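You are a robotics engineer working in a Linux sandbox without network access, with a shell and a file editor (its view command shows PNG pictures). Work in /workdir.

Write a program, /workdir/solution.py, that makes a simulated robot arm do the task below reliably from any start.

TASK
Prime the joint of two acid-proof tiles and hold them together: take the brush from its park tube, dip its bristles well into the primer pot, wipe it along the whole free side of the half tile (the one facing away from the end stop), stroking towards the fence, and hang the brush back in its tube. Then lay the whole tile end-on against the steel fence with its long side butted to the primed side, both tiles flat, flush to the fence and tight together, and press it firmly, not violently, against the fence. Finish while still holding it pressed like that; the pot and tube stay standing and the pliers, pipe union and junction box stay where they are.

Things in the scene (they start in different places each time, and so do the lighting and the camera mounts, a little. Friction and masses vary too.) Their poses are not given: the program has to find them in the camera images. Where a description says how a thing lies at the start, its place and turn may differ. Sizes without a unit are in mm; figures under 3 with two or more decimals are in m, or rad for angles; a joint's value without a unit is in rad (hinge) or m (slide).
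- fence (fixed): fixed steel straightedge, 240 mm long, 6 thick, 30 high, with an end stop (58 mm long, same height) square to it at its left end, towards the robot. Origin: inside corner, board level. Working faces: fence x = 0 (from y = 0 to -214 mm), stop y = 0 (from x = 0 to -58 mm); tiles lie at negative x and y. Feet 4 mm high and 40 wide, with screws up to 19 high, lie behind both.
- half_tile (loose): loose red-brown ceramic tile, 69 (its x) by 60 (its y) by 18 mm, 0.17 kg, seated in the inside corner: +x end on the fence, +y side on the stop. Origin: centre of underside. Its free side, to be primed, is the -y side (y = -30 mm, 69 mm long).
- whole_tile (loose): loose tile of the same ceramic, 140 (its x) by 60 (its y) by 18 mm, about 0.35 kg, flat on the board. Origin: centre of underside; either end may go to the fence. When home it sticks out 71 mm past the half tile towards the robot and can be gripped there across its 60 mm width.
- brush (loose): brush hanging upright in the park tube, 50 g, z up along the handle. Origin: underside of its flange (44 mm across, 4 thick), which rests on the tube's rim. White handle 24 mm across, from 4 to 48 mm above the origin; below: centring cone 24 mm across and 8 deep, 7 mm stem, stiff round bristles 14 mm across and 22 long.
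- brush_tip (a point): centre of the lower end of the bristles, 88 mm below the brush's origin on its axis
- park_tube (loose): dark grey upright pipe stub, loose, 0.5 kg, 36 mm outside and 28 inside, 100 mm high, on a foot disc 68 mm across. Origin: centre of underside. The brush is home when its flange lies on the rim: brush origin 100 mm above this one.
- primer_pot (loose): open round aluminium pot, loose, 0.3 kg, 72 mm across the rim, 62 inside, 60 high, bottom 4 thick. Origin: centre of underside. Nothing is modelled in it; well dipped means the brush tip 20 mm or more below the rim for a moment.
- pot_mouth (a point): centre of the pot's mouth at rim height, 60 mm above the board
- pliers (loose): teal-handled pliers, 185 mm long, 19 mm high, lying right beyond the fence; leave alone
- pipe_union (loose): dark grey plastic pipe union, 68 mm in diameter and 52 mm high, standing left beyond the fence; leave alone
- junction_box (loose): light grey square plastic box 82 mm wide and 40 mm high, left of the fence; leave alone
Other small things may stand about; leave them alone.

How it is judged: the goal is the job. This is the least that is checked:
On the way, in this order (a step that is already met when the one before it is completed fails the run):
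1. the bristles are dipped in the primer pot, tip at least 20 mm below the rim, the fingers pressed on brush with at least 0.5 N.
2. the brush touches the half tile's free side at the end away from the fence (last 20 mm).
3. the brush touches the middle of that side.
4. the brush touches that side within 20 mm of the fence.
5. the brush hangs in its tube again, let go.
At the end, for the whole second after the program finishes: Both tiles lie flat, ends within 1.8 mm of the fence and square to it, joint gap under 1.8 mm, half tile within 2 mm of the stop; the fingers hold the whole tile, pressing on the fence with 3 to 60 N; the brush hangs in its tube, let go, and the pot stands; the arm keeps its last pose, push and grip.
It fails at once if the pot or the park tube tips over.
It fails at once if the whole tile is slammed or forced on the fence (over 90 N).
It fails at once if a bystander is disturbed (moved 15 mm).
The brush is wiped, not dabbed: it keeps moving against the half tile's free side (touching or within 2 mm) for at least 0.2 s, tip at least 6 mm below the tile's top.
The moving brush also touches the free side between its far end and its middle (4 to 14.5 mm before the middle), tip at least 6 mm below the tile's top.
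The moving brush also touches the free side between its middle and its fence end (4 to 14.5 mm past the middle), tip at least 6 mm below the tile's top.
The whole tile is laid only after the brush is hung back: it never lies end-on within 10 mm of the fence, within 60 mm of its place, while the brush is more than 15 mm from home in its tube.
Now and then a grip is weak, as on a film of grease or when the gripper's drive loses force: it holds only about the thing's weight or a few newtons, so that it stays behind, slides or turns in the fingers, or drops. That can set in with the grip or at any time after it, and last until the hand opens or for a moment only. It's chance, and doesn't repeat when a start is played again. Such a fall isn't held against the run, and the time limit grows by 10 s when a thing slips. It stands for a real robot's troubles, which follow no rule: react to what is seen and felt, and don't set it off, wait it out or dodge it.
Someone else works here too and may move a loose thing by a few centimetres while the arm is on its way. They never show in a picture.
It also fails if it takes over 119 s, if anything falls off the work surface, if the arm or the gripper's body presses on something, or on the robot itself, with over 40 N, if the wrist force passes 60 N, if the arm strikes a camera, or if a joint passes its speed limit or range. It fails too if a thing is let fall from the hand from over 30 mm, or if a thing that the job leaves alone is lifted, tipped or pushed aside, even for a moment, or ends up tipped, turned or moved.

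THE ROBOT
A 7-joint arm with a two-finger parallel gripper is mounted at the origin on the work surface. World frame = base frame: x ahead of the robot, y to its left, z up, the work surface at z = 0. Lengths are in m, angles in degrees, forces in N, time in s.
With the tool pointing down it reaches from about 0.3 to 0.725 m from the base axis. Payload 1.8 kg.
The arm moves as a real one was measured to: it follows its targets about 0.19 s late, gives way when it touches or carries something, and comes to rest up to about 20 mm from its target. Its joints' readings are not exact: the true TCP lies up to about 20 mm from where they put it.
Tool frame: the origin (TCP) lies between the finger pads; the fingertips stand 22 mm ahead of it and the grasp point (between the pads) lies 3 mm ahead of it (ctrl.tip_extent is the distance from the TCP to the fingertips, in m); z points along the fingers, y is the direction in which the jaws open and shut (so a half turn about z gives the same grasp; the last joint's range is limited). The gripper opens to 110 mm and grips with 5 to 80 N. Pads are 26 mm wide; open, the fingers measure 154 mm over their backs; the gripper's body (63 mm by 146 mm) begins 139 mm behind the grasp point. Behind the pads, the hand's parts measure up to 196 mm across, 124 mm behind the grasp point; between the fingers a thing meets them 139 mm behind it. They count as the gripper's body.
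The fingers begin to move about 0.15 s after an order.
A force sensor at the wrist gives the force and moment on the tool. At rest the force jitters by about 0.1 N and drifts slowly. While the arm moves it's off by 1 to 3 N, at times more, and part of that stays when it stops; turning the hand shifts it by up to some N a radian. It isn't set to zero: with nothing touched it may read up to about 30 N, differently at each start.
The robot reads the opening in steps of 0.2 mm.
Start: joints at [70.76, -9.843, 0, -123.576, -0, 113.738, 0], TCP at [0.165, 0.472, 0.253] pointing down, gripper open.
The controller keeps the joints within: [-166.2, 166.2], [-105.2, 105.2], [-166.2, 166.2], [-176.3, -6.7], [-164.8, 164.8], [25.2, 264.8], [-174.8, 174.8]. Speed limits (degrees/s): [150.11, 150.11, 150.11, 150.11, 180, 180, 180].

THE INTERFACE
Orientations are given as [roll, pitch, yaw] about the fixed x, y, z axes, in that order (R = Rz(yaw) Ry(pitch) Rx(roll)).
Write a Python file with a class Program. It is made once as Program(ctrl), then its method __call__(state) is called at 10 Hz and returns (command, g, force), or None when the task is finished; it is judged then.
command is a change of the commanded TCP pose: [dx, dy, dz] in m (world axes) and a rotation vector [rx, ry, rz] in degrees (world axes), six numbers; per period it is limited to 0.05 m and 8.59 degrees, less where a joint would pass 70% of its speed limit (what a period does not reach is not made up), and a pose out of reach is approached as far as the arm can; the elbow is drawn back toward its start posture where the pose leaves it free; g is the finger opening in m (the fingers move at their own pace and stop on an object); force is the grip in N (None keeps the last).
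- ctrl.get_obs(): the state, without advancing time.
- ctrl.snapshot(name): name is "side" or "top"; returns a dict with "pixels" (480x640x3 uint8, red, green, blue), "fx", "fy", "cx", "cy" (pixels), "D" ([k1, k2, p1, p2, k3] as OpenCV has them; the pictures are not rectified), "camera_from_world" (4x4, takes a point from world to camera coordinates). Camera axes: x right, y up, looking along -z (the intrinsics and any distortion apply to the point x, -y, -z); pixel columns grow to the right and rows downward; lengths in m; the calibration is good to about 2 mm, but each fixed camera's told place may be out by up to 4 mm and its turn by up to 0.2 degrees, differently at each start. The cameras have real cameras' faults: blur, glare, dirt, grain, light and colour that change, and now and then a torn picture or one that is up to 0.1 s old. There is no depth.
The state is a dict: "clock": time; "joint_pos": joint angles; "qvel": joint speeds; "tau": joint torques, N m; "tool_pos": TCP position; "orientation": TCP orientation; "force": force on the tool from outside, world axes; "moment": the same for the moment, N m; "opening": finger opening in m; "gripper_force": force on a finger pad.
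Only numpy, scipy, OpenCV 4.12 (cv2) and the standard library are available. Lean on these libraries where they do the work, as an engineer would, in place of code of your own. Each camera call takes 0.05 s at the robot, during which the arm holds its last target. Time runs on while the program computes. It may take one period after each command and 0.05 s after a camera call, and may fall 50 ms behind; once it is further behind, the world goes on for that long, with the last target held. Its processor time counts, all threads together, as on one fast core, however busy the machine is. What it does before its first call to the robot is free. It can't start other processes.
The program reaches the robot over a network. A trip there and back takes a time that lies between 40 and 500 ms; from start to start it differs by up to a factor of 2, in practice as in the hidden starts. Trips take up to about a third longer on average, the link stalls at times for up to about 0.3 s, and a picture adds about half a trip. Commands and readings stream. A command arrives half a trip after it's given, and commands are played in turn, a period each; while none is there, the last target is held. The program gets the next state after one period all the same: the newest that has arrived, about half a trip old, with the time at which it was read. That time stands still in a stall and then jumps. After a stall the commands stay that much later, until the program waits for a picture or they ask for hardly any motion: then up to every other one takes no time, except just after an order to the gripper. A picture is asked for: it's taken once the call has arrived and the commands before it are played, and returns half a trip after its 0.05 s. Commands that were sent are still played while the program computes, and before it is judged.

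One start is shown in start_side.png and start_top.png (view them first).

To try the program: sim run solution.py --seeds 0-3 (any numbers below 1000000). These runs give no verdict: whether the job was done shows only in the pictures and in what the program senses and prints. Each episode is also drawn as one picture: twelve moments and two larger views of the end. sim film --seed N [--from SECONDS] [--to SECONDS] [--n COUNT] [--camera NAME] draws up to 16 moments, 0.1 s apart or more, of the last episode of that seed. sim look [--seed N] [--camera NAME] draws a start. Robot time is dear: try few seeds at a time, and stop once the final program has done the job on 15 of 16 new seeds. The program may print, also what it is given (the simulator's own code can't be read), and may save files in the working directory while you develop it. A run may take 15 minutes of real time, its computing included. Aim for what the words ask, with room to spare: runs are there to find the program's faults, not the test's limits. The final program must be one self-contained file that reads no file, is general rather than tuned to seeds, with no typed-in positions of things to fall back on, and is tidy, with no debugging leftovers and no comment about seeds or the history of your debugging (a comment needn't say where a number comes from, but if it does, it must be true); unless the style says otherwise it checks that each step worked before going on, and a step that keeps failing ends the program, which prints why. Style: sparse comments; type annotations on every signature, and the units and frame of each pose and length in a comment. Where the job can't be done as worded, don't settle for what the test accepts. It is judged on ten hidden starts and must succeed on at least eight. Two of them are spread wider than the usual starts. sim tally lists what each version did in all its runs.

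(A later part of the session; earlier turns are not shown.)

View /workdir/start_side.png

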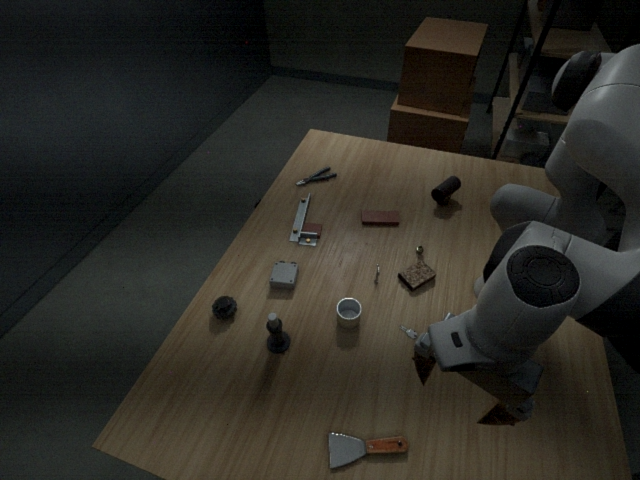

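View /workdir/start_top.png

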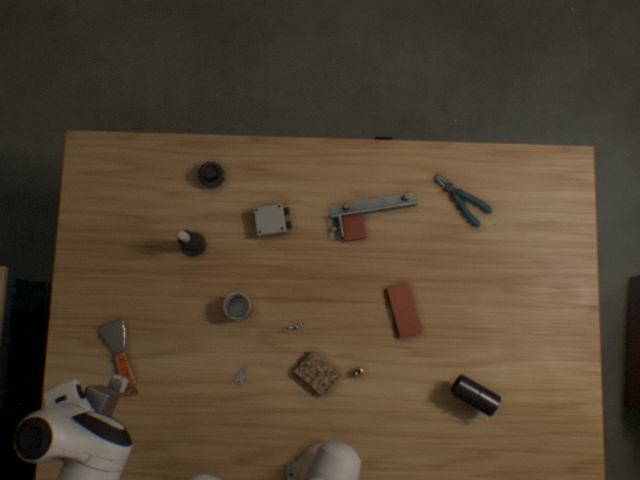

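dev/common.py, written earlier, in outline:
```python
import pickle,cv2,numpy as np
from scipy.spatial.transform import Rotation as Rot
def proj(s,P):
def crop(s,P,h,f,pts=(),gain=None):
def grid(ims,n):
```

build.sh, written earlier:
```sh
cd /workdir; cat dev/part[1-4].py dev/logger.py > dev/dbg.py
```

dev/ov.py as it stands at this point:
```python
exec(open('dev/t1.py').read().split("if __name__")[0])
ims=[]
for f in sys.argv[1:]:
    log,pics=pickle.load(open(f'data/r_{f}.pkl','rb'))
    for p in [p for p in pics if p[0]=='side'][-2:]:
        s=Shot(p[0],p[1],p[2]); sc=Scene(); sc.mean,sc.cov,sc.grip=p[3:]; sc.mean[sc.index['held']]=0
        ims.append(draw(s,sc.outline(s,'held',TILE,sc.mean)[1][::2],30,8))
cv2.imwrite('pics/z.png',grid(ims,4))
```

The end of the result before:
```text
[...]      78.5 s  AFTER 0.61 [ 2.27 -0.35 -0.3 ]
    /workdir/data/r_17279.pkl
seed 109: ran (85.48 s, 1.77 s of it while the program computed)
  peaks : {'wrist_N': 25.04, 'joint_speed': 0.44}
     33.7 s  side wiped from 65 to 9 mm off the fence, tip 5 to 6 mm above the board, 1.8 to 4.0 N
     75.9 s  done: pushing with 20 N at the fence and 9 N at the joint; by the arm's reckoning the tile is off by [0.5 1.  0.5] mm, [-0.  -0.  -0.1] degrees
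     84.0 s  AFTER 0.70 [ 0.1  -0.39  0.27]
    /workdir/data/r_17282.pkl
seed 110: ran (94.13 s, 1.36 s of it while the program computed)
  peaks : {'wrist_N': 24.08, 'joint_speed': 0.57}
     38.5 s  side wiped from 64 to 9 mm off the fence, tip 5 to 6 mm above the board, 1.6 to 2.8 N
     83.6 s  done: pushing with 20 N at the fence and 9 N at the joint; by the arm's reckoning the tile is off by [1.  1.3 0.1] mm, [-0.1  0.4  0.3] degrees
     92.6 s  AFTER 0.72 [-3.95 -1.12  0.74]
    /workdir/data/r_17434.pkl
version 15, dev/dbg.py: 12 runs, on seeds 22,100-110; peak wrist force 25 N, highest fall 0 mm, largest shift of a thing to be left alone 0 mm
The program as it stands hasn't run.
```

```bash
cd /workdir; python3 - <<'E'
import sys; sys.path.insert(0,'dev')
from common import *
ims=[]
for s,f in zip((22,100,101,102,103,104,105,106,107,108,109,110),(8532,8531,8537,8535,12250,12695,12726,13420,16750,17279,17282,17434)):
    im=cv2.resize(cv2.imread(f'pics/end_{f}.png'),None,fx=1.3,fy=1.3,interpolation=cv2.INTER_CUBIC); k=2.6
    for x,y in ((0,0),(0,60),(0,120),(69,0),(140,60),(140,120)): cv2.drawMarker(im,(int((y+30)*k),int((x+30)*k)),(0,255,0),0,9)
    cv2.putText(im,str(s),(5,480),0,.8,(255,0,0),2); ims.append(im)
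cv2.imwrite('pics/z.png',grid(ims,4))
E
awk '/^seed 103: ran/,/pkl/' out3.txt | tail -24; awk '/^seed 105: ran/,/pkl/' out3.txt | tail -22
```

View /workdir/pics/z.png

```text
     58.6 s  tile taken
     61.5 s    held 0.70 0.69 [1.08 1.98 0.58]
     65.7 s    held 0.71 0.72 [1.31 2.06 0.35]
     67.0 s    [-11.74 -75.35   1.62   0.22   0.37  -0.15] [-3.63  0.01 -0.02] [-0.01  0.12  0.02]
     67.9 s    [-10.52 -75.6   -0.03  -0.05   0.24   0.02] [ 3.84  2.22 -0.33] [0.41 0.82 0.06]
     68.4 s    [ -5.7  -76.38   0.45   0.    -0.57   0.21] [ 2.82  2.4  -0.14] [0.22 0.85 0.05]
     69.2 s    [ -0.39 -77.57   0.38  -0.05  -0.36   0.18] [3.1  4.04 1.26] [-0.74  1.49 -0.04]
     69.7 s    [ -0.33 -65.18   0.09  -0.15   0.17   0.7 ] [5.37 5.04 5.27] [-1.35  1.83 -0.12]
     70.2 s    [ -0.6  -43.53  -0.16  -0.1    0.56   0.77] [4.89 4.59 4.02] [-1.13  1.26 -0.26]
     70.7 s    [ -0.64 -24.02  -0.07  -0.05   0.36   0.78] [4.29 3.62 3.91] [-1.04  1.14 -0.24]
     71.2 s    [-0.63 -7.42  0.05 -0.06  0.19  0.73] [3.57 3.78 3.37] [-0.94  1.12 -0.16]
     72.0 s    [-0.66  0.32  0.13 -0.1   0.11  0.54] [2.47 3.82 6.14] [-1.81  1.25 -0.  ]
     72.5 s    [-0.65  0.4   0.14 -0.1   0.11  0.55] [2.58 3.99 6.84] [-2.21  1.31 -0.06]
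     73.0 s    [-0.64  0.51  0.14 -0.1   0.1   0.64] [2.5  3.88 8.19] [-2.63  1.27 -0.29]
     73.5 s    [-0.58  0.63  0.16 -0.1   0.09  0.8 ] [1.72 3.8  9.97] [-3.27  1.28 -0.48]
     74.2 s    [-0.54  0.69  0.15 -0.11  0.09  0.86] [ 2.76  4.53 11.66] [-3.51  1.62 -0.6 ]
     74.7 s    [-0.48  0.58  0.1   0.1   0.06  0.82] [4.64 6.1  9.41] [-3.07  2.03 -0.46]
     75.2 s    [-0.34  0.55  0.17 -0.04  0.06  0.9 ] [4.32 7.59 8.77] [-2.53  2.6  -0.71]
     75.7 s    [-0.18  0.53  0.26 -0.11  0.05  0.95] [4.01 9.33 8.5 ] [-2.39  3.14 -0.81]
     76.2 s    [ 0.04  0.5   0.35 -0.03  0.03  0.8 ] [ 3.89 11.48  8.76] [-2.76  4.08 -0.38]
     76.7 s    [ 0.25  0.48  0.42 -0.02  0.02  0.78] [ 4.94 14.31  8.75] [-2.69  5.06 -0.32]
     78.4 s  done: pushing with 19 N at the fence and 9 N at the joint; by the arm's reckoning the tile is off by [0.5 0.5 0.4] mm, [0.  0.3 0.8] degrees
     86.6 s  AFTER 0.68 [ 0.65 -1.55 -2.35]
    /workdir/data/r_12250.pkl
     60.0 s    held 0.78 0.77 [ 1.56  0.66 -0.66]
     63.4 s    held 0.67 0.66 [-1.34  1.78  0.71]
     64.8 s    [ -7.98 -76.22   2.26   0.06  -0.18  -0.51] [-3.22  0.02  0.49] [-0.03  0.13  0.02]
     65.6 s    [ -8.75 -75.95   0.59  -0.2    0.01   0.18] [ 2.4   0.96 -0.66] [ 0.2   0.47 -0.01]
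     66.1 s    [ -6.58 -76.49   0.93   0.25  -0.17  -0.12] [ 2.62  2.55 -0.59] [ 0.06  0.8  -0.01]
     67.0 s    [  0.72 -76.69   0.91  -0.26  -0.42   0.19] [2.25 2.23 1.99] [-0.98  1.24 -0.06]
     67.5 s    [  0.68 -64.28   0.66  -0.25  -0.08   0.53] [5.57 4.54 5.58] [-1.62  1.57 -0.24]
     68.0 s    [  0.54 -43.18   0.51  -0.21   0.33   0.64] [4.89 5.63 6.11] [-1.81  1.81 -0.4 ]
     68.5 s    [  0.07 -19.46   0.58   0.11   0.36   1.  ] [4.14 3.68 4.75] [-1.61  1.11 -0.29]
     69.0 s    [ 0.03 -2.13  0.72  0.1   0.1   1.  ] [3.07 3.55 3.93] [-1.46  1.05 -0.26]
     69.6 s    [ 0.25 -0.54  0.72 -0.03  0.03  0.51] [2.4  3.22 7.76] [-2.58  1.01 -0.21]
     70.1 s    [ 0.25 -0.37  0.72 -0.04  0.03  0.53] [ 2.45  3.35 10.16] [-3.4   1.02 -0.3 ]
     70.7 s    [ 0.26 -0.32  0.72 -0.06  0.03  0.54] [ 2.65  3.47 11.55] [-3.54  1.08 -0.36]
     71.2 s    [ 0.35 -0.46  0.72 -0.09  0.03  0.56] [3.28 4.48 8.89] [-2.78  1.59 -0.4 ]
     71.7 s    [ 0.47 -0.48  0.75 -0.11  0.02  0.58] [4.39 6.41 8.2 ] [-2.65  2.19 -0.45]
     72.2 s    [ 0.68 -0.47  0.85 -0.08  0.    0.57] [3.87 8.61 8.23] [-2.78  2.96 -0.39]
     72.7 s    [ 0.85 -0.48  0.89 -0.1   0.1   0.58] [ 4.01 11.14  8.27] [-2.74  3.76 -0.43]
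     73.2 s    [ 1.   -0.47  0.91 -0.1   0.19  0.59] [ 4.12 13.4   8.66] [-2.84  4.4  -0.44]
     73.7 s    [ 1.11 -0.42  0.99  0.01  0.18  0.61] [ 3.14 14.29  8.83] [-3.13  4.74 -0.5 ]
     75.4 s  done: pushing with 18 N at the fence and 9 N at the joint; by the arm's reckoning the tile is off by [ 1.4 -0.4  1.1] mm, [-0.1  0.2  0.6] degrees
     82.6 s  AFTER 0.70 [-7.5  -2.11 -0.22]
    /workdir/data/r_12726.pkl
```

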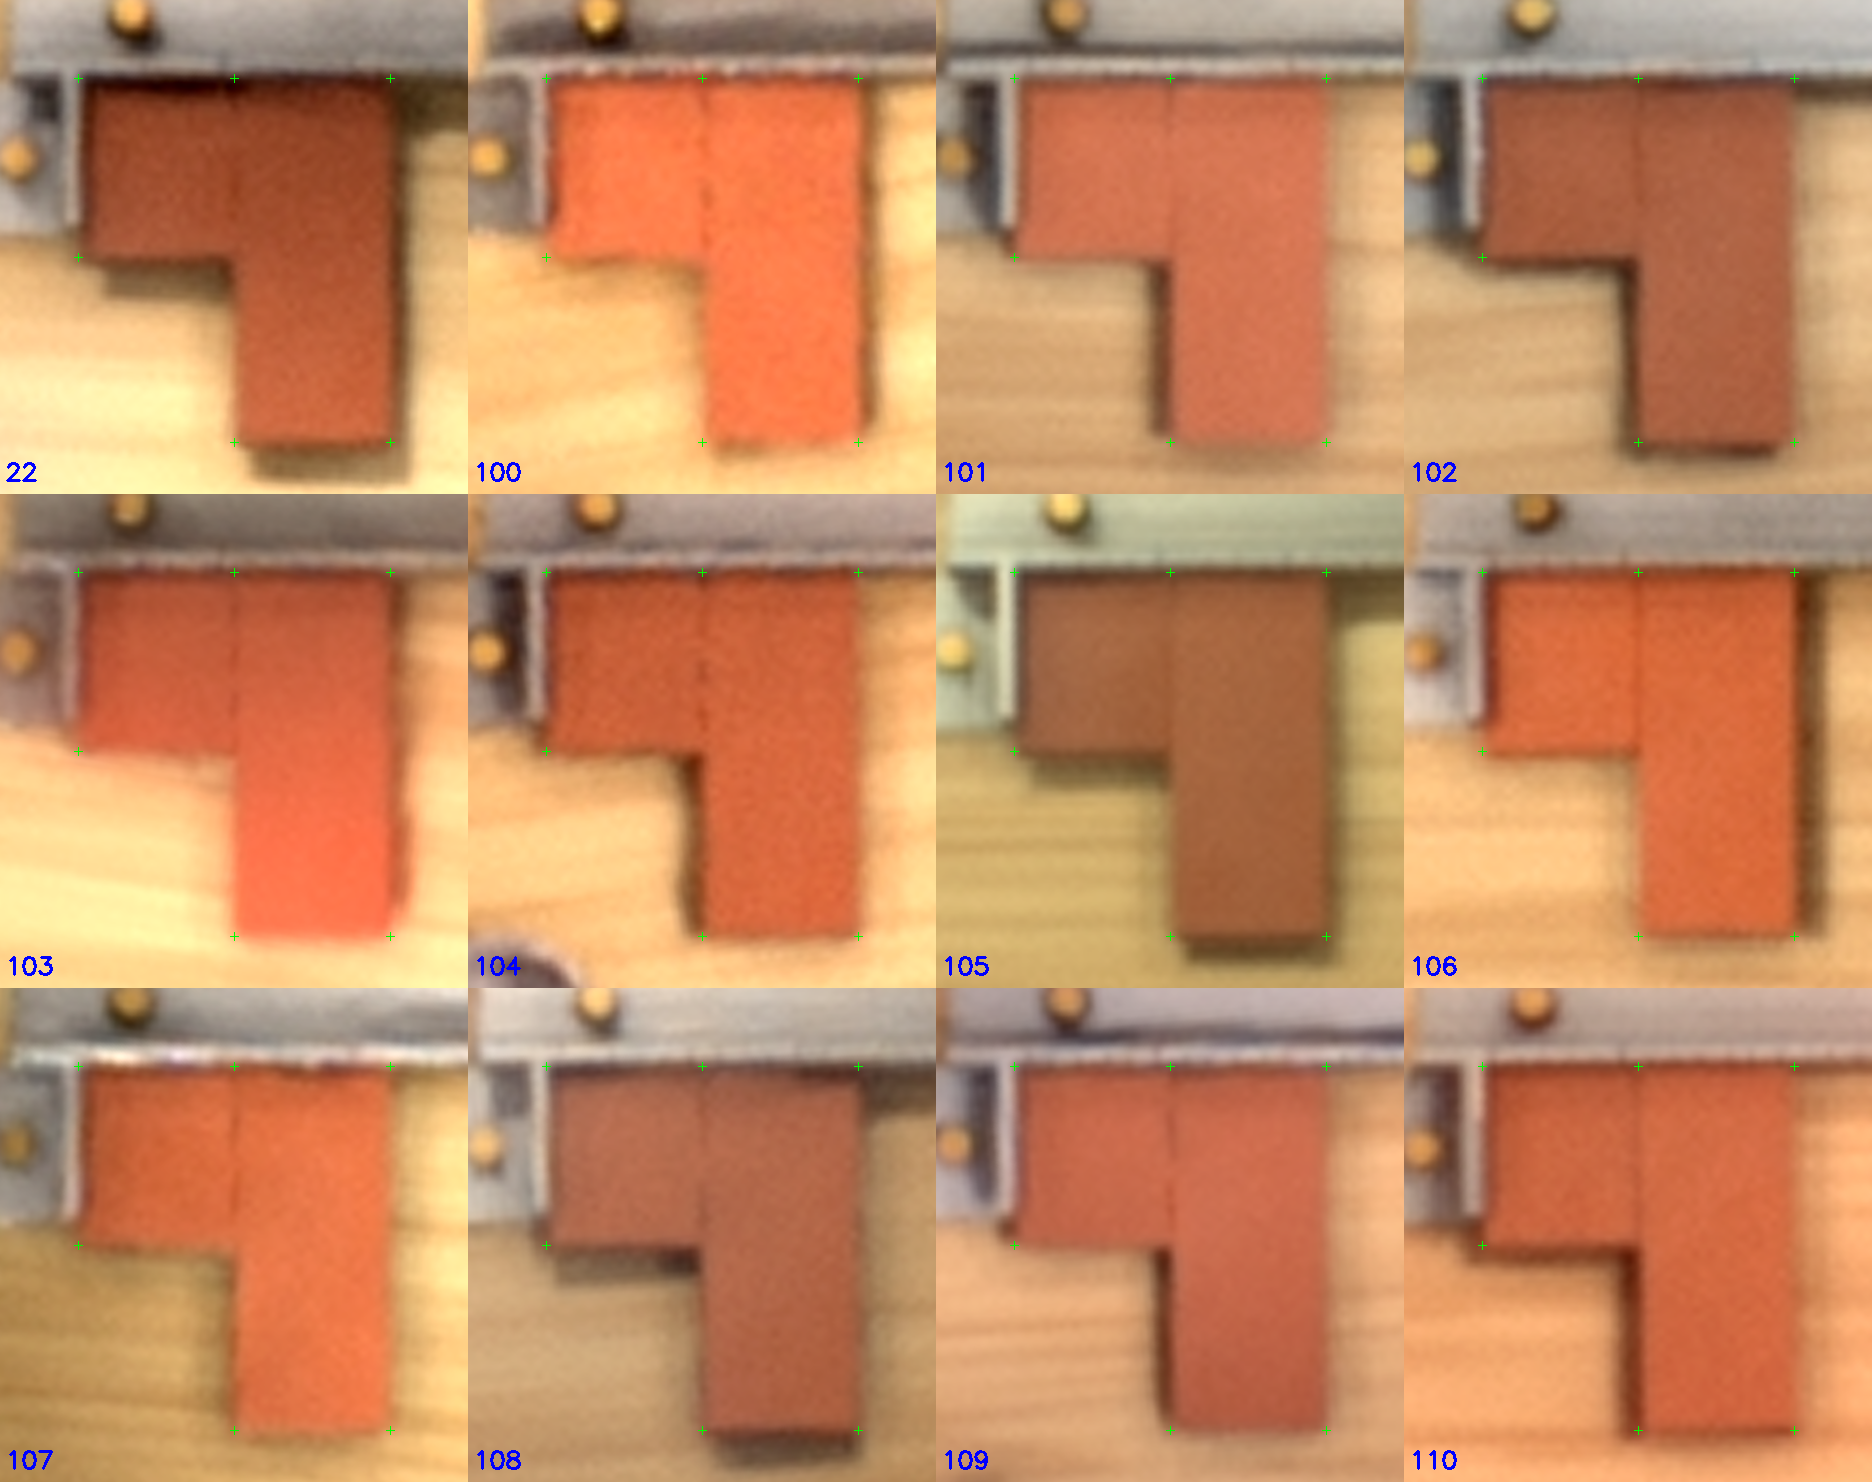

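```bash
cd /workdir; cat >> dev/build.sh <<'E'
cat dev/part[1-4].py | grep -v "DEBUG" > solution.py
E
sh dev/build.sh; wc solution.py; awk 'length>120{print FILENAME": "FNR": "length}' solution.py; sed -n '/^class Shot/,/^class Trouble/p' solution.py | tail -22; sed -n '/^class Scene/,/def red_patches/p' solution.py
```

```bash
cd /workdir; sed -n '/--- the job/,$p' solution.py
```

```text
 1232  7975 63903 solution.py
solution.py: 322: 122
solution.py: 1063: 125
solution.py: 1208: 124
solution.py: 1209: 125
        nx, ny = normals[:, :1], normals[:, 1:]
        across = tensor[..., 0] * nx * nx + tensor[..., 1] * ny * ny + 2 * tensor[..., 2] * nx * ny
        slope = np.sqrt(np.maximum(across, 0))
        before, at, after = slope[:, :-2], slope[:, 1:-1], slope[:, 2:]
        clean = np.clip((2 * across - tensor[..., 0] - tensor[..., 1]), 0, None) / (np.abs(across) + EDGE_FLOOR ** 2)
        weight = clean[:, 1:-1] * ((at >= before) & (at > after))
        pick = np.arange(len(pixels)), np.argmax(weight * np.exp(-(steps[1:-1] / reach) ** 2), axis=1)
        fine = 0.25 * (before - after)[pick] / np.minimum((before - 2 * at + after)[pick], -1e-9)
        return steps[1:-1][pick[1]] + np.clip(fine, -0.25, 0.25), weight[pick]


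EDGE_FLOOR = 0.034  # relative contrast per pixel below which an edge fades out
EDGE_NOISE = 0.9  # pixels, of one edge point
VIEW_NOISE = np.array([0.02, 0.25, 0.25])  # common to a whole outline: relative size, shift in pixels


def sample(image: Array, pixels: Array, mode: int = cv2.INTER_LINEAR) -> Array:
    grid = pixels.reshape(-1, pixels.shape[-2], 2).astype(np.float32)
    return cv2.remap(image, grid, None, mode).reshape(*pixels.shape[:-1], -1)


class Trouble(Exception):
class Scene:
    """Kalman filter over joint offsets, camera errors and the things' poses, fed by edges in pictures."""

    PRIOR = {  # standard deviations (m, rad)
        "joints": [0.8 * DEG] * 7,
        "side": [2.5 * MM] * 3 + [0.13 * DEG] * 3,
        "top": [2.5 * MM] * 3 + [0.13 * DEG] * 3,
        "slack": [0.7 * MM] * 3,  # what the joint offsets leave unexplained, world
        "fence": [0.02, 0.02, 5 * DEG],  # x, y, yaw, world
        "tile": [0.02, 0.02, 5 * DEG],
        "tube": [0.02, 0.02],
        "pot": [0.02, 0.02],
        "held": [6 * MM, 0.1 * MM, 6 * MM, 0.1 * DEG, 6 * DEG, 0.1 * DEG],  # shift from the expected grip, tool frame
        "brush": [0.015] * 3 + [15 * DEG] * 2,  # fallen: middle of the handle (world), heading, tilt from upright
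    }

    def __init__(self) -> None:
        ends = np.cumsum([len(sigma) for sigma in self.PRIOR.values()])
        self.index = {name: np.arange(end - len(self.PRIOR[name]), end) for name, end in zip(self.PRIOR, ends)}
        self.mean = np.zeros(ends[-1])
        self.cov = np.diag(np.concatenate(list(self.PRIOR.values())) ** 2)
        self.grip = np.eye(4)  # expected pose of the held thing in the tool frame

    def get(self, name: str) -> Array:
        return self.mean[self.index[name]]

    def reset(self, name: str, value: Any = None, share: float = 1.0) -> None:
        """Sets a quantity's uncertainty to a share of what it was at the start."""
        index = self.index[name]
        self.cov[index, :] = self.cov[:, index] = 0
        self.cov[index, index] = np.square(self.PRIOR[name]) * share ** 2
        if value is not None:
            self.mean[index] = value

    def place(self, name: str, joints: Array | None = None, mean: Array | None = None) -> Array:
        """World pose of a thing, of the hand, or of what the hand holds."""
        mean = self.mean if mean is None else mean
        if name == "held":
            slip = mean[self.index["held"]]
            return self.place("hand", joints, mean) @ pose(slip[:3], slip[3:]) @ self.grip
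        if name == "hand":
            return pose(mean[self.index["slack"]]) @ joint_frames(joints + mean[self.index["joints"]])[7]
        if name == "brush":
            *middle, heading, tilt = mean[self.index["brush"]]
            return pose(middle, (0, 0, heading)) @ pose((0, 0, 0), (0, tilt, 0)) @ pose((0, 0, -0.026))
        x, y, *yaw = mean[self.index[name]]
        return pose((x, y, 0), (0, 0, sum(yaw)))

    def view(self, shot: Shot, mean: Array | None = None) -> Array:
        """Corrected camera-from-world transform."""
        error = (self.mean if mean is None else mean)[self.index[shot.camera]]
        return pose(error[:3], error[3:]) @ shot.data["camera_from_world"]

    def pixels(self, shot: Shot, name: str, points: Any, mean: Array | None = None) -> Array:
        """Pixels of points (m, the named thing's frame)."""
        return shot.project(self.view(shot, mean) @ self.place(name, shot.joints, mean), points)

    def outline(self, shot: Shot, name: str, parts: list[Solid], mean: Array) -> tuple[Array, Array, Array]:
        """Visible edge points (m, body frame), their pixels and their normals in the picture."""
        body = self.place(name, shot.joints, mean)
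        camera = self.view(shot, mean) @ body
        eye = np.linalg.inv(camera)[:3, 3]
        shown = [part.outline(eye) for part in parts]
        points = np.vstack([part.points[mask] for part, mask in zip(parts, shown)])
        tangents = np.vstack([part.tangents[mask] for part, mask in zip(parts, shown)])
        hidden = np.any([part.hides(points, eye) for part in parts], axis=0)
        screens = {"hand": hand_parts(round(shot.opening / MM))}
        if name in ("tile", "held", "brush"):
            screens.update(fence=FENCE, pot=POT, tube=TUBE)
        elif name == "pot":
            screens.update(tube=TUBE)
        for other in screens.keys() - {name}:
            to_other = np.linalg.inv(self.place(other, shot.joints, mean)) @ body
            if np.linalg.norm(to_other[:3, 3]) < 0.3:
                there = apply(to_other, points), apply(to_other, eye)
                hidden |= np.any([part.hides(*there) for part in screens[other]], axis=0)
        pixels = shot.project(camera, points)
        along = shot.project(camera, points + MM * tangents) - pixels
        length = np.linalg.norm(along, axis=1)
        keep = ~hidden & (length > 0.3 * length.max()) & np.all((pixels > 4) & (pixels < (635, 475)), axis=1)
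        return points[keep], pixels[keep], (along[:, ::-1] * (-1, 1) / length[:, None])[keep]

    def match(self, shot: Shot, name: str, parts: list[Solid], radius: float, mean: Array | None = None,
              step: float = 1.0) -> tuple[float, Array]:
        """Best agreement of a thing's outline within radius (pixels), and the shift (pixels) that gives it."""
        _, pixels, normals = self.outline(shot, name, parts, self.mean if mean is None else mean)
        if len(pixels) < 12:
            return 0.0, np.zeros(2)
        few = slice(None, None, 1 + len(pixels) // 130)
        line = np.arange(-(radius // step), radius // step + 1, dtype=np.float32) * step
        shifts = np.dstack(np.meshgrid(line, line)).reshape(-1, 2)
        scores = shot.agreement(pixels[few].astype(np.float32) + shifts[:, None], normals[few])
        best = np.argmax(scores - 0.002 * np.linalg.norm(shifts, axis=1))
        return float(scores[best]), shifts[best]

    def slopes(self, function: Callable[[Array], Array], mean: Array, names: Iterable[str]) -> Array:
        """Derivatives of a function of the state; the last axis runs over the state."""
        base = function(mean)
        out = np.zeros((*base.shape, len(mean)))
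        for i in np.concatenate([self.index[name] for name in names]):
            nudged = mean.copy()
            nudged[i] += 1e-5
            out[..., i] = (function(nudged) - base) / 1e-5
        return out

    def search(self, shot: Shot, name: str, parts: list[Solid], radius: float, span: float) -> tuple[float, Array, Array]:
        """Best agreement within radius (pixels) and a turn of span (degrees); its shift (pixels) and state."""
        def attempt(turn: float) -> tuple[float, Array, Array, float]:
            mean = self.mean.copy()
            if turn:
                mean[self.index[name][4 if name == "held" else 2]] += turn * DEG
            score, shift = self.match(shot, name, parts, radius, mean)
            return score - 0.002 * abs(turn), shift, mean, turn

        def best(attempts: list[tuple]) -> tuple[float, Array, Array, float]:
            return max(attempts, key=lambda found: found[0])

        found = best([attempt(turn) for turn in np.arange(-(span // 4), span // 4 + 1) * 4])
        for step in (2, 1, 0.5) if span else ():
            found = best([found, attempt(found[3] - step), attempt(found[3] + step)])
        return found[:3]

    def observe(self, shot: Shot, name: str, parts: list[Solid], radius: float, span: float = 0,
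                least: float = 0.3) -> float:
        """Searches for a thing, fits its edges and updates the filter; returns the agreement, or 0 if under least."""
        own = {"hand": ["joints", "slack"], "held": ["joints", "slack", "held"]}.get(name, [name])
        score, shift, mean = self.search(shot, name, parts, radius, span)
        if score < 0.7 * least:
            return 0.0
        prior = np.linalg.inv(self.cov)
        for reach in (2.5, 2.0, 1.5):
            points, pixels, normals = self.outline(shot, name, parts, mean)
            if len(points) < 12:
                return 0.0
            offsets, weight = shot.edge_offsets(pixels + shift, normals, reach)
            offsets += normals @ shift
            slopes = self.slopes(lambda state: self.pixels(shot, name, points, state), mean, own + [shot.camera])
            swell = np.sum(normals * (pixels - pixels.mean(axis=0)), axis=1)
            rows = np.c_[np.einsum("pa,pas->ps", normals, slopes), swell, normals]
            misfit = offsets - normals @ shift
            offsets += rows[:, :-3] @ (mean - self.mean)
            for _ in range(4):
                weighted = rows.T * weight / (1 + (misfit / 0.6) ** 2) / EDGE_NOISE ** 2
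                information = weighted @ rows + block_diag(prior, np.diag(VIEW_NOISE ** -2))
                change = np.linalg.solve(information, weighted @ offsets)
                misfit = offsets - rows @ change
            mean, shift = self.mean + change[:-3], change[-2:]
        _, pixels, normals = self.outline(shot, name, parts, mean)
        score = float(shot.agreement(pixels + shift, normals)) if len(pixels) >= 12 else 0.0
        if score < least:
            return 0.0
        self.mean, self.cov = mean, np.linalg.inv(information)[:-3, :-3]
        return score

    def constrain(self, gap: Callable[[Array], Array], sigma: float) -> None:
        """Updates the filter with a touch: gap (m), a function of the state, is zero."""
        row = self.slopes(gap, self.mean, self.index)
        gain = self.cov @ row / (row @ self.cov @ row + sigma ** 2)
        self.mean = self.mean - gain * gap(self.mean)
        self.cov = self.cov - np.outer(gain, row @ self.cov)

    def on_board(self, shot: Shot, pixels: Array, height: float) -> Array:
        """World xy (m) of what shows at these pixels, if it lies at this height (m)."""
        data, frame = shot.data, np.linalg.inv(self.view(shot))
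        matrix = np.array([[data["fx"], 0, data["cx"]], [0, data["fy"], data["cy"]], [0, 0, 1]])
        plane = cv2.undistortPoints(np.reshape(pixels, (-1, 1, 2)).astype(float), matrix, data["D"])[:, 0]
        rays = np.c_[plane * (1, -1), -np.ones(len(plane))] @ frame[:3, :3].T
        return frame[:2, 3] + rays[:, :2] * (height - frame[2, 3]) / rays[:, 2:]

    def refine(self, shot: Shot, name: str, parts: list[Solid], guess: Array, radius: float,
               step: float = 1.0) -> tuple[float, Array]:
        """Agreement and state (m, rad, world) of the best match near a guess; the filter is not changed."""
        mean = self.mean.copy()
        mean[self.index[name]] = guess
        score, shift = self.match(shot, name, parts, radius, mean, step)
        centre = np.mean([part.points.mean(axis=0) for part in parts], axis=0)
        pixel = self.pixels(shot, name, centre, mean)
        height = apply(self.place(name, mean=mean), centre)[2]
        before, after = self.on_board(shot, np.array([pixel, pixel + shift]), height)
        return score, np.r_[guess[:2] + after - before, guess[2:]]

    def shade(self, shot: Shot, name: str, guess: Array, radius: float, height: float) -> float:
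        """Blue brightness of a level disc (m, on a thing's axis) over that of the board around the thing."""
        mean = self.mean.copy()
        mean[self.index[name]] = guess
        angles = np.linspace(0, 2 * np.pi, 24, endpoint=False)
        ring = np.c_[np.cos(angles), np.sin(angles), np.zeros(24)]
        disc, board = (np.median(sample(shot.colour, self.pixels(shot, name, points, mean))[:, 2])
                       for points in (ring * radius + (0, 0, height), ring * 0.055))
        return float(disc / max(board, 1e-3))

    def red_patches(self, shot: Shot) -> list[tuple[Array, float]]:
```

```text
# ---------------------------------------------------------------- the job

UP = np.array([0.0, 0, 1])
TIP = np.array([0, 0, -0.088])  # m, brush frame
CARRY = 0.13  # m, height of the brush tip above the board while travelling
TILE_HOME = pose((-0.07, -0.09, 0))  # the whole tile's place, fence frame
TILE_GRIP = 0.03  # m from the whole tile's centre towards the robot
TILE_WEIGHT = 3.4  # N
SQUEEZE, SOUND = 60.0, 45.0  # N: the grip asked for, and the least that a sound grip shows


def wrapped(angle: float) -> float:
    return (angle + np.pi) % (2 * np.pi) - np.pi


class Program:
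    def __init__(self, ctrl: Any) -> None:
        self.ctrl = ctrl
        self.scene = Scene()
        self.arm: Arm | None = None
        self.opening, self.squeeze = 0.07, SQUEEZE  # m, N
        self.watch: tuple[float, float] | None = None  # least opening (m) and pad force (N) of a sound grip
        self.dipped = self.wiped = False
        self.steps = self.job()

    def __call__(self, state: dict) -> tuple[Array, float, float] | None:
        if self.arm is None:
            self.arm = Arm(self.scene, state)
        self.arm.read(state)
        try:
            if self.watch and (state["opening"] < self.watch[0] or state["gripper_force"] < self.watch[1]):
                command = self.steps.throw(Trouble("the grip gave way"))
            else:
                command = next(self.steps)
        except StopIteration:
            return None
        except Trouble as trouble:
            self.say(f"giving up: {trouble}")
            return None
        return command, self.opening, self.squeeze

    def say(self, text: str) -> None:
        print(f"{self.arm.state['clock']:5.1f} s  {text}")

    def job(self) -> Steps:
        yield from self.insist(self.survey, self.back_away, 4)
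        yield from self.insist(self.calibrate, tries=4)
        yield from self.insist(self.prime, self.mend_brush)
        yield from self.insist(self.lay, self.set_tile_down)

    def insist(self, step: Callable[[], Steps], remedy: Callable[[], Steps] | None = None, tries: int = 6) -> Steps:
        """Runs a step until it works, with the remedy after each failure."""
        for left in reversed(range(tries)):
            try:
                return (yield from step())
            except Trouble as trouble:
                self.watch = None
                if not left:
                    raise
                self.say(f"{step.__name__}: {trouble}")
            self.arm.rest()
            yield from self.arm.wait(0.2)
            if remedy:
                yield from self.insist(remedy, tries=3)

    # ---- looking

    def shoot(self, camera: str = "side") -> Shot:
        data = self.ctrl.snapshot(camera)
        self.arm.read(self.ctrl.get_obs())
        self.arm.trail.extend([self.arm.ref] * 3)
        return Shot(camera, data, self.arm.state)

    def see_hand(self, shot: Shot, radius: float) -> float:
        return self.scene.observe(shot, "hand", hand_parts(round(shot.opening / MM)), radius, least=0.35)

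    def look(self) -> Shot:
        """A side picture, with the hand's place brought up to date."""
        for _ in range(2):
            shot = self.shoot()
            self.scene.reset("slack")
            if self.see_hand(shot, 5):
                break
        self.arm.read(self.arm.state)
        return shot

    def relocate(self, shot: Shot, name: str, parts: list[Solid]) -> float:
        """Finds a loose thing again; returns how far (m) it is from where it was."""
        scene = self.scene
        before = scene.get(name)
        for attempt in range(3):
            shot = self.shoot() if attempt else shot
            scene.reset(name)
            score = (scene.observe(shot, name, parts, 26, 28 if name == "tile" else 0, least=0.42)
                     or scene.observe(shot, name, parts, 1, least=0.3))
            if score:
                moved = float(np.linalg.norm(scene.get(name)[:2] - before[:2]))
                if moved > 8 * MM:
                    self.say(f"the {name} has moved by {moved / MM:.0f} mm")
                return moved
        raise Trouble(f"lost sight of the {name}")

    def see_held(self, shot: Shot, parts: list[Solid], trusted: bool = True) -> tuple[float, float]:
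        """How far the held thing has slid (m) and turned (rad) in the fingers.

        A trusted grip is known better than a picture can tell, and stands unless two pictures clearly differ.
        """
        scene = self.scene
        mean, cov, before = scene.mean.copy(), scene.cov.copy(), scene.get("held")
        for attempt in range(2):
            shot = self.shoot() if attempt else shot
            expected = scene.match(shot, "held", parts, 1, step=0.5)[0]
            scene.reset("held")
            score = scene.observe(shot, "held", parts, 13, 8 if expected > 0.4 else 44, least=0.38)
            change = scene.get("held") - before
            slid, turned = float(np.linalg.norm(change[:3])), abs(change[4])
            small, better = slid < 4 * MM and turned < 2.5 * DEG, score > expected + 0.08
            if score and (small and not trusted or better and not small and (attempt or not trusted)):
                return slid, turned
            scene.mean, scene.cov = mean.copy(), cov.copy()
            if score and (small or not better):
                break
        return 0.0, 0.0

    def check_held(self, shot: Shot, parts: list[Solid]) -> None:
        slid, turned = self.see_held(shot, parts)
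        if slid > 6 * MM or turned > 3.5 * DEG:
            raise Trouble(f"it slipped in the fingers by {slid / MM:.0f} mm and {turned / DEG:.0f} degrees")

    def survey(self) -> Steps:
        self.scene = self.arm.scene = Scene()
        self.first_top, side = self.shoot("top"), self.shoot()
        if not self.see_hand(side, 20):
            raise Trouble("the hand does not show in the side picture")
        for name, parts in (("fence", FENCE), ("tile", TILE), ("tube", PARKED), ("pot", POT)):
            self.scene.find(self.first_top, side, name, parts)
        self.arm.read(self.arm.state)
        self.arm.rest()
        self.aside = self.arm.pose  # from here the arm hides nothing
        self.yaw = self.scene.get("fence")[2]
        yield self.arm.step()

    def back_away(self) -> Steps:
        yield from self.arm.move(pose(rotvec=(0, 0, 5 * DEG)) @ self.arm.ref)
        yield from self.arm.settle(0.02)

    def calibrate(self) -> Steps:
        """Shows the fingers to both cameras."""
        tilted = pose((0.53, 0.17, 0.23), (0, -32 * DEG, 0)) @ down((0, 0, 0), 0)  # m, world
        yield from self.arm.move(tilted, 0.4)
        yield from self.arm.settle(0.02)
        self.scene.reset("slack")
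        if not all(self.see_hand(self.shoot(camera), 10) for camera in ("side", "top")):
            raise Trouble("the hand does not show in both pictures")

    def stand_aside(self) -> Generator[Array, None, tuple[Shot, Shot]]:
        """Clears the view; returns a top and a side picture."""
        yield from self.rise(0.22)
        yield from self.arm.move(self.aside, 0.4)
        yield from self.arm.settle(0.02)
        return self.shoot("top"), self.shoot()

    # ---- handling

    def held(self, mean: Array | None = None) -> Array:
        return self.scene.place("held", self.arm.joints, mean)

    def hand_for(self, goal: Array) -> Array:
        """The tool pose that puts the held thing at this pose."""
        return goal @ np.linalg.inv(self.held()) @ self.scene.place("hand", self.arm.joints)

    def rise(self, height: float, speed: float = 0.2) -> Steps:
        """Moves straight up to a TCP height (m, world)."""
        if height > self.arm.ref[2, 3]:
            yield from self.arm.move(pose(UP * (height - self.arm.ref[2, 3])) @ self.arm.ref, speed)

    def fingers(self, opening: float) -> Steps:
        """Moves the fingers gently to an opening (m) and waits until they are there or on a thing."""
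        self.watch = None
        start = self.arm.state["opening"]
        for self.opening in np.linspace(start, opening, 2 + int(abs(opening - start) / 0.012))[1:]:
            yield self.arm.step()
        for _ in range(15):
            state = self.arm.state
            if abs(state["opening"] - opening) < 3 * MM or (opening < start and state["gripper_force"] > SOUND):
                break
            yield self.arm.step()

    def grasp(self, thing: Array, width: float) -> Steps:
        """Closes the fingers on a thing of this width (m) whose y axis lies along the jaws."""
        self.squeeze = SQUEEZE
        yield from self.fingers(width - 0.012)
        self.opening = 0.0
        yield from self.arm.wait(0.2)
        local = np.linalg.inv(self.arm.pose) @ thing
        pitch = np.arctan2(-local[0, 2], -local[2, 2])
        self.scene.grip = pose(local[:3, 3] * (1, 0, 1), (0, pitch, 0)) @ down((0, 0, 0), 0)
        self.scene.reset("held", 0, 0.2)
        state = self.arm.state
        if abs(state["opening"] - width + 3 * MM) > 5 * MM or state["gripper_force"] < SOUND:
            raise Trouble(f"poor grip: {state['opening'] / MM:.0f} mm, {state['gripper_force']:.0f} N")
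        self.watch = (width - 0.01, SOUND)

    def guarded(self, goal: Array, speed: float, force: float) -> Generator[Array, None, bool]:
        """Moves to a tool pose; stops and returns True if a force (N) opposes the move."""
        arm = self.arm
        direction = between(arm.ref, goal)[:3]
        direction /= max(np.linalg.norm(direction), 1e-9)

        def opposed() -> bool:
            return -arm.felt[:3] @ direction > force

        stopped = (yield from arm.move(goal, speed, opposed)) or (yield from arm.settle(4 * MM, 0.8, opposed))
        if stopped:
            arm.rest()
        return stopped

    def touch(self, shift: Array, force: float = 2.0) -> Generator[Array, None, bool]:
        """Feels its way along a shift (m, world); returns whether it met something."""
        self.arm.tare()
        return (yield from self.guarded(pose(shift) @ self.arm.ref, 0.015, force))

    def approach(self, name: str, parts: list[Solid], goal: Callable[[], Array],
                 tolerance: float) -> Generator[Array, None, Shot]:
        """Goes to a tool pose that depends on a loose thing, following it if it moves by over tolerance (m)."""
        for _ in range(4):
            yield from self.arm.move(goal(), 0.15)
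            yield from self.arm.settle(0.008)
            shot = self.look()
            if self.relocate(shot, name, parts) < tolerance:
                return shot
        raise Trouble(f"the {name} does not keep still")

    # ---- priming

    def prime(self) -> Steps:
        if not self.watch:
            if self.wiped:
                return
            yield from self.take_brush()
        if not self.dipped:
            yield from self.dip()
        if not self.wiped:
            yield from self.wipe()
        yield from self.hang()

    def tip(self, mean: Array | None = None) -> Array:
        """The held brush's tip (m, world)."""
        return apply(self.held(mean), TIP)

    def tip_at(self, xy: Array, height: float, yaw: float | None = None) -> Array:
        """The tool pose that holds the brush upright with its tip here (m, world)."""
        return self.hand_for(pose(np.r_[xy[:2], height] - TIP, (0, 0, self.yaw if yaw is None else yaw)))

    def lift_brush(self, speed: float = 0.2) -> Steps:
        yield from self.rise(self.arm.pose[2, 3] + CARRY - self.tip()[2], speed)

    def take_brush(self) -> Steps:
        arm, scene = self.arm, self.scene
        self.opening = 0.07

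        def over(height: float) -> Array:  # m, TCP above the board
            return down((*scene.get("tube"), height), self.yaw)

        if np.linalg.norm(between(arm.ref, over(0.13)) * arm.LEVER) > 0.04:
            yield from self.rise(0.19)
            yield from arm.move(over(0.195), 0.4)
            yield from self.approach("tube", PARKED, lambda: over(0.195), 0.01)
        arm.tare()
        if (yield from self.guarded(over(0.13), 0.1, 5.0)):
            raise Trouble("the fingers struck something")
        yield from arm.settle(2.5 * MM)
        if self.relocate(self.look(), "tube", PARKED) > 3 * MM:
            raise Trouble("the brush is not between the fingers")
        yield from self.grasp(pose((*scene.get("tube"), 0.1)), 0.024)
        yield from self.lift_brush(0.12)
        yield from arm.settle(0.01)
        self.check_held(self.look(), BRUSH)
        self.say("brush taken")

    def dip(self) -> Steps:
        arm, scene = self.arm, self.scene
        yield from arm.move(self.tip_at(scene.get("pot"), CARRY))
        shot = yield from self.approach("pot", POT, lambda: self.tip_at(scene.get("pot"), 0.085), 0.012)
        self.check_held(shot, BRUSH)
        arm.tare()
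        if (yield from self.guarded(self.tip_at(scene.get("pot"), 0.011), 0.08, 4.0)) and self.tip()[2] > 0.03:
            raise Trouble("the brush struck the pot")
        # The pot's bottom, 4 mm above the board, tells the tip's height.
        if (yield from self.touch(-0.02 * UP)) and abs(self.tip()[2] - 0.004) < 4 * MM:
            scene.constrain(lambda mean: self.tip(mean)[2] - 0.004, MM)
        self.relocate(self.shoot(), "pot", POT)
        tip = self.tip()
        if tip[2] > 0.025 or np.linalg.norm(tip[:2] - scene.get("pot")) > 0.032:
            raise Trouble("the bristles are not in the pot")
        self.dipped = True
        self.say(f"brush dipped {(0.06 - tip[2]) / MM:.0f} mm below the rim")
        yield from self.lift_brush(0.15)

    def wipe(self) -> Steps:
        arm, scene = self.arm, self.scene
        start, end, side, height = -0.065, -0.008, -0.067, 0.005  # m, of the tip, fence frame

        def beside(x: float, y: float, z: float) -> Array:  # m, of the tip, fence frame
            return self.tip_at(apply(scene.place("fence"), (x, y, 0)), z)

        def tip(mean: Array | None = None) -> Array:  # m, fence frame
            return apply(np.linalg.inv(scene.place("fence", mean=mean)), self.tip(mean))

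        yield from arm.move(beside(start, side - 0.012, CARRY), 0.4)
        yield from arm.move(beside(start, side - 0.012, 0.035), 0.2)
        yield from arm.settle(0.008)
        self.check_held(self.look(), BRUSH)
        yield from arm.move(beside(start, side - 0.008, height), 0.05)
        yield from arm.settle()
        along, across = scene.place("fence")[:3, :2].T
        if not (yield from self.touch(0.02 * across, 1.2)) or abs(tip()[1] - side) > 6 * MM:
            raise Trouble("the brush did not meet the half tile's side")
        scene.constrain(lambda mean: tip(mean)[1] - side, 0.7 * MM)
        arm.read(arm.state)
        arm.ref = beside(start, tip()[1], height)
        for k in range(25):
            yield arm.press(across[None], np.array([2.4]), self.tip())
            if k > 5 and arm.exerted[:3] @ across > 1.4:
                break
        stroke = []  # tip x, y, z (m, fence frame) and side force (N)
        goal = beside(end + 0.003, side, height)
        for _ in range(60):
            glide = np.clip(between(arm.ref, goal)[:3] @ along, 0, 2 * MM) * along
            yield arm.press(across[None], np.array([2.8]), self.tip(), glide)
            stroke.append([*tip(), arm.exerted[:3] @ across])
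            if tip()[0] > end - MM or (tip()[0] > end - 5 * MM and -arm.felt[:3] @ along > 2.5):
                break
        x, _, z, force = np.transpose(stroke)
        arm.rest()
        yield from arm.move(beside(end - 0.015, side - 0.012, 0.015), 0.1)
        yield from arm.move(beside(-0.05, side - 0.012, 0.06), 0.2)
        yield from arm.settle(0.02)
        self.check_held(self.look(), BRUSH)
        if x[0] > start + 7 * MM or x[-1] < end - 5 * MM or z.max() > 0.0105 or np.mean(force > 0.4) < 0.85:
            raise Trouble("the stroke did not cover the side")
        self.wiped = True
        self.say(f"side wiped from {-x[0] / MM:.0f} to {-x[-1] / MM:.0f} mm off the fence, tip {z.min() / MM:.0f} to "
                 f"{z.max() / MM:.0f} mm above the board, {force.min():.1f} to {force.max():.1f} N")
        yield from self.lift_brush()

    def hang(self, trusted: bool = True, yaw: float | None = None) -> Steps:
        arm, scene = self.arm, self.scene

        def over(height: float) -> Array:  # m, tip above the board
            return self.tip_at(scene.get("tube"), height, yaw)

        yield from arm.move(over(CARRY), 0.4)
        shot = yield from self.approach("tube", TUBE, lambda: over(CARRY), 0.01)
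        self.see_held(shot, BRUSH, trusted)
        if yaw is not None:
            scene.observe(self.shoot("top"), "held", BRUSH, 3)
        yield from arm.move(over(0.112), 0.06)
        yield from arm.settle(2.5 * MM)
        yield from self.insert(yaw)

    def insert(self, yaw: float | None = None) -> Steps:
        """Lowers the brush, whose tip is over the tube's bore, and lets go."""
        arm, scene = self.arm, self.scene
        arm.tare()
        if not (yield from self.guarded(self.tip_at(scene.get("tube"), 0.018, yaw), 0.06, 3.0)):
            yield from self.touch(-0.02 * UP)
        if self.held()[2, 3] > 0.115:
            raise Trouble("the brush does not go into the tube")
        yield from self.fingers(0.07)
        if yaw is not None:
            yield from arm.move(arm.ref @ pose((0, 0, -0.06)), 0.15)
            yield from self.rise(0.22)
            yield from arm.settle(0.02)
        if not self.brush_is_home():
            raise Trouble("the brush does not hang in the tube")
        self.say("brush hung back")

    def brush_is_home(self) -> bool:
        for _ in range(2):
            shot = self.shoot()
            self.relocate(shot, "tube", PARKED)
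            full, empty = (self.scene.match(shot, "tube", parts, 1)[0] for parts in (PARKED, TUBE))
            if full > empty - 0.09:
                return True
        return False

    def mend_brush(self) -> Steps:
        """Ends with the brush held soundly or hanging in its tube."""
        arm, scene = self.arm, self.scene
        yield from arm.settle(0.02)
        gripped, opening = self.opening == 0, arm.state["opening"]
        off_tube = np.linalg.norm(self.tip()[:2] - scene.get("tube")) if gripped else 0.0  # m
        if gripped and opening > 0.014 and (off_tube > 0.012 or self.tip()[2] > 0.03):
            yield from self.mend_grip()
            return
        if opening < 0.014:
            yield from self.rise(0.19)
        yield from self.fingers(0.07)
        if off_tube > 0.08 or not self.brush_is_home():
            yield from self.fetch_brush()

    def mend_grip(self) -> Steps:
        """Keeps the brush if it still sits well; otherwise hangs it up to take it afresh."""
        arm, scene = self.arm, self.scene
        self.watch = (0.014, 0.0)
        self.see_held(self.look(), BRUSH, False)
        grip = np.linalg.inv(self.held()) @ arm.pose  # tool in the brush frame
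        tilt, tip = np.arccos(np.clip(-grip[2, 2], -1, 1)), self.tip()
        sound = arm.state["gripper_force"] > SOUND and grip[2, 3] < 0.042 and tilt < 4 * DEG
        if not sound and tip[2] < 0.11 and np.linalg.norm(tip[:2] - scene.get("tube")) < 6 * MM:
            yield from self.insert()
            return
        if tip[2] < 0.025 and np.linalg.norm(tip[:2] - scene.get("pot")) > 0.04:
            clear = apply(pose(rotvec=(0, 0, self.yaw)), (-0.008, -0.008, 0.01))  # m, world: off the half tile
            yield from arm.move(pose(clear) @ arm.ref, 0.08)
        yield from self.lift_brush(0.12)
        if sound:
            self.watch = (0.014, SOUND)
        else:
            yield from self.hang(False, None if tilt < 25 * DEG else self.slanted_yaw(grip))

    def slanted_yaw(self, grip: Array) -> float:
        """The brush's yaw (rad, world) that suits the arm at the tube; grip is the tool in the brush frame."""
        x, y = self.scene.get("tube")
        return wrapped(np.arctan2(y, x) + 50 * DEG + (np.pi if grip[0, 2] < 0 else 0))

    def fetch_brush(self) -> Steps:
        """Picks up a fallen brush with the hand aslant, turns it upright and hangs it in the tube."""
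        arm, scene = self.arm, self.scene
        top, side = yield from self.stand_aside()
        scene.find_fallen_brush(top, side, self.first_top)
        *middle, heading, tilt = scene.get("brush")
        if tilt < 0:
            heading, tilt = heading + np.pi, -tilt
        self.say(f"the brush has fallen and leans by {tilt / DEG:.0f} degrees")
        bearing = np.arctan2(middle[1], middle[0])
        flip = np.pi * (abs(wrapped(heading - bearing)) > 125 * DEG)
        yaw = bearing + wrapped(heading + flip - bearing)
        axis = scene.place("brush")[:3, 2]
        for slant in np.arange(min(tilt, 40 * DEG), -DEG, -5 * DEG):
            tool = pose(middle, (0, 0, heading)) @ pose(rotvec=(0, slant, 0)) @ down((0, 0, 0), flip)
            # The fingertips pass the handle's axis as far as the flange and the board allow.
            skew = tilt - slant
            tips = middle + axis * (0.013 * np.sin(skew) - 0.018 + 0.012 * np.sin(skew)) + tool[:3, 2] * 0.014 * np.sin(skew)
            tips -= tool[:3, 2] * max(0.0, 0.003 + 0.013 * np.sin(slant) - tips[2]) / np.cos(slant)
            tool[:3, 3] = tips - tool[:3, 2] * self.ctrl.tip_extent
            if np.linalg.norm(apply(tool, (0, 0, -TOOL_LENGTH)) - (0, 0, LINKS[0][1])) < 0.76:
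                break
        if tilt - slant > 85 * DEG:
            raise Trouble("the fallen brush is out of reach")
        self.opening = 0.05
        ready = tool @ pose((0, 0, -0.06))
        yield from self.swing(ready[:2, 3], yaw)
        yield from arm.move(pose(UP * max(0.0, 0.18 - ready[2, 3])) @ ready, 0.4)
        yield from arm.move(ready)
        yield from arm.settle(0.004)
        self.look()
        arm.tare()
        yield from self.guarded(tool, 0.05, 4.0)
        yield from arm.settle()
        yield from self.grasp(scene.place("brush"), 0.024)
        yield from self.rise(0.25, 0.3)
        goal_yaw = self.slanted_yaw(np.linalg.inv(scene.grip))
        x, y = scene.get("tube")
        bearing = np.arctan2(y, x)
        yield from arm.move(down(arm.ref[:3, 3], yaw), 0.4)
        yield from self.swing((x, y), bearing + wrapped(goal_yaw - bearing))
        yield from self.hang(False, goal_yaw)

    def swing(self, xy: Sequence[float], yaw: float) -> Steps:
        """Travels high up to xy (m, world) and turns to yaw (rad) within the last joint's range."""
        start = self.arm.ref
        bearing = np.arctan2(start[1, 3], start[0, 3])
        now = bearing + wrapped(np.arctan2(start[1, 0], start[0, 0]) - bearing)
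        if abs(yaw - now) > 170 * DEG:
            yield from self.arm.move(down((*(start[:2, 3] + xy) / 2, 0.25), (now + yaw) / 2), 0.4)
        yield from self.arm.move(down((*xy, 0.25), yaw), 0.4)

    # ---- laying

    def lay(self) -> Steps:
        yield from self.take_tile()
        x, y, *_, turn = self.tile_offset()
        if not (-0.03 < x < 0.01 and -0.09 < y < 0.01 and abs(turn) < 8 * DEG):
            yield from self.carry_tile()
        yield from self.seat_tile()

    def tile_offset(self, tile: Array | None = None) -> Array:
        """How far the whole tile is from its place: m, rad, fence axes."""
        return between(TILE_HOME, np.linalg.inv(self.scene.place("fence")) @ (self.held() if tile is None else tile))

    def tile_at(self, x: float, y: float, z: float) -> Array:
        """The tool pose that holds the tile square, this far (m, fence axes) from its place."""
        return self.hand_for(self.scene.place("fence") @ pose((x, y, z)) @ TILE_HOME)

    def take_tile(self) -> Steps:
        arm, scene = self.arm, self.scene

        def over(height: float) -> Array:  # m, TCP above the board
            return scene.place("tile") @ down((-TILE_GRIP, 0, height), 0)

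        low = self.ctrl.tip_extent + 5 * MM
        if np.linalg.norm(between(arm.ref, over(low))[:2]) > 0.1:
            yield from self.rise(0.2, 0.25)
            yield from arm.move(over(0.2), 0.45)
            yield from arm.move(over(0.07), 0.3)
        self.opening = 0.095
        if np.linalg.norm(between(arm.ref, over(low)) * arm.LEVER) > 0.01:
            yield from self.rise(0.07)
            yield from self.approach("tile", TILE, lambda: over(0.07), 0.01)
        arm.tare()
        if (yield from self.guarded(over(low), 0.06, 3.0)):
            if arm.pose[2, 3] > self.ctrl.tip_extent + 9 * MM:
                raise Trouble("the fingers struck something")
            yield from arm.move(over(arm.pose[2, 3] + 4 * MM), 0.04)
        yield from arm.settle(2.5 * MM)
        if self.relocate(self.look(), "tile", TILE) > 6 * MM:
            raise Trouble("the tile is not between the fingers")
        arm.tare()
        yield from self.grasp(scene.place("tile"), 0.06)
        self.say("tile taken")

    def check_tile(self) -> None:
        self.check_held(self.look(), TILE)
        if self.arm.exerted[2] < TILE_WEIGHT / 4:
            raise Trouble("the tile's weight is not felt")

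    def carry_tile(self) -> Steps:
        """Brings the tile low over the board by the fence, well to the side of its place."""
        arm = self.arm
        arm.push = wrench_at(TILE_WEIGHT * UP, self.held()[:3, 3] - arm.pose[:3, 3])
        yield from self.rise(arm.ref[2, 3] + 0.042, 0.08)
        yield from arm.settle(0.015)
        self.check_tile()
        x, y = self.tile_offset()[:2]
        if x > -0.02 and y < -0.19:
            yield from arm.move(self.tile_at(-0.02, -0.19, 0.042), 0.2)  # round the fence's free end
        yield from arm.move(self.tile_at(-0.018, -0.085, 0.042), 0.2)
        yield from arm.move(self.tile_at(-0.012, -0.075, 0.008), 0.1)
        yield from arm.settle(0.008)
        self.check_tile()

    def seat_tile(self) -> Steps:
        """Sets the tile down, slides it along the fence up to the half tile and presses it home."""
        arm = self.arm
        fence = self.scene.place("fence")
        axes = fence[:3, [2, 0, 1]].T * [[-1], [1], [1]]  # towards the board, the fence and the half tile

        def exerted() -> Array:  # N along the axes
            return axes @ arm.exerted[:3]

        def press(force: Sequence[float], twist: bool) -> Array:
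            """One step with force (N) along the first axes, acting through the joint."""
            if self.tile_offset()[0] > 9 * MM:
                raise Trouble("the fingers slid along the tile")
            remaining = between(arm.ref, self.tile_at(0, 0, 0))[:3] @ axes[2]  # m
            glide = np.clip(remaining, 0, 3 * MM) * axes[2] if len(force) == 3 and not twist else 0
            return arm.press(axes[:len(force)], np.array(force), apply(self.held(), (0.025, 0, 0.007)), glide, twist)

        def bear(force: Sequence[float], done: Callable[[Array], bool], fault: str, twist: bool = False) -> Steps:
            streak = 0
            for k in range(90):
                yield press(force, twist)
                streak = streak + 1 if done(self.tile_offset()) else 0
                if streak > 1:
                    return
            raise Trouble(fault)

        def seated(offset: Array, tilt: float) -> bool:  # tilt in rad
            return (exerted()[1] > 14 and exerted()[2] > 4 and -5 * MM < offset[0] < 9 * MM and abs(offset[1]) < 4 * MM
                    and abs(offset[2]) < 2.5 * MM and np.abs(offset[3:5]).max() < tilt and abs(offset[5]) < 3 * DEG)

        x, y, z = self.tile_offset()[:3]
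        yield from arm.move(self.tile_at(np.clip(x, -0.008, -0.002), min(y, -0.002), min(z, 0.001)), 0.05)
        yield from arm.settle(3 * MM, 0.6)
        yield from bear([2], lambda offset: exerted()[0] > -1, "the tile does not come down on the board")
        yield from bear([2, 5], lambda offset: offset[0] > -4 * MM or exerted()[1] > 3, "the tile does not move")
        yield from bear([2, 4, 12], lambda offset: offset[1] > -3 * MM, "the tile does not reach the half tile")
        yield from bear([3, 5, 12], lambda offset: exerted()[2] > 10, "the joint does not close", True)
        yield from bear([4, 18, 9], lambda offset: seated(offset, DEG), "the tile does not seat on the fence", True)
        for k in range(25):
            yield press([4, 18, 9], True)
            if k > 6 and seated(self.tile_offset(), 0.35 * DEG):
                break
        yield from arm.wait(0.8)
        offset = self.tile_offset()
        if not seated(offset, DEG):
            raise Trouble("the tile does not stay pressed flat against the fence")
        self.say(f"done: pushing with {exerted()[1]:.0f} N at the fence and {exerted()[2]:.0f} N at the joint; by the arm's"
                 f" reckoning the tile is off by {np.round(offset[:3] / MM, 1)} mm, {np.round(offset[3:] / DEG, 1)} degrees")

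    def set_tile_down(self) -> Steps:
        """Lets go of the tile on the board and finds it again."""
        arm, scene = self.arm, self.scene
        yield from arm.settle(0.02)
        if self.opening == 0:
            tile = self.held()
            scene.reset("tile", (*tile[:2, 3], np.arctan2(tile[1, 0], tile[0, 0])))
            if arm.state["opening"] > 0.045:
                low = pose(UP * (self.ctrl.tip_extent + 5 * MM - arm.ref[2, 3])) @ arm.ref
                if arm.ref[2, 3] - low[2, 3] > 6 * MM and (yield from self.guarded(low, 0.05, 1.5)):
                    self.squeeze = 5.0  # lets a tilted tile swing flat
                    yield from self.guarded(low, 0.04, 12.0)
            else:
                yield from self.rise(0.065)
        self.squeeze = SQUEEZE
        yield from self.fingers(0.095)
        yield from arm.settle(0.015)
        try:
            self.relocate(self.look(), "tile", TILE)
        except Trouble:
            top, side = yield from self.stand_aside()
            scene.find(top, side, "tile", TILE)
```

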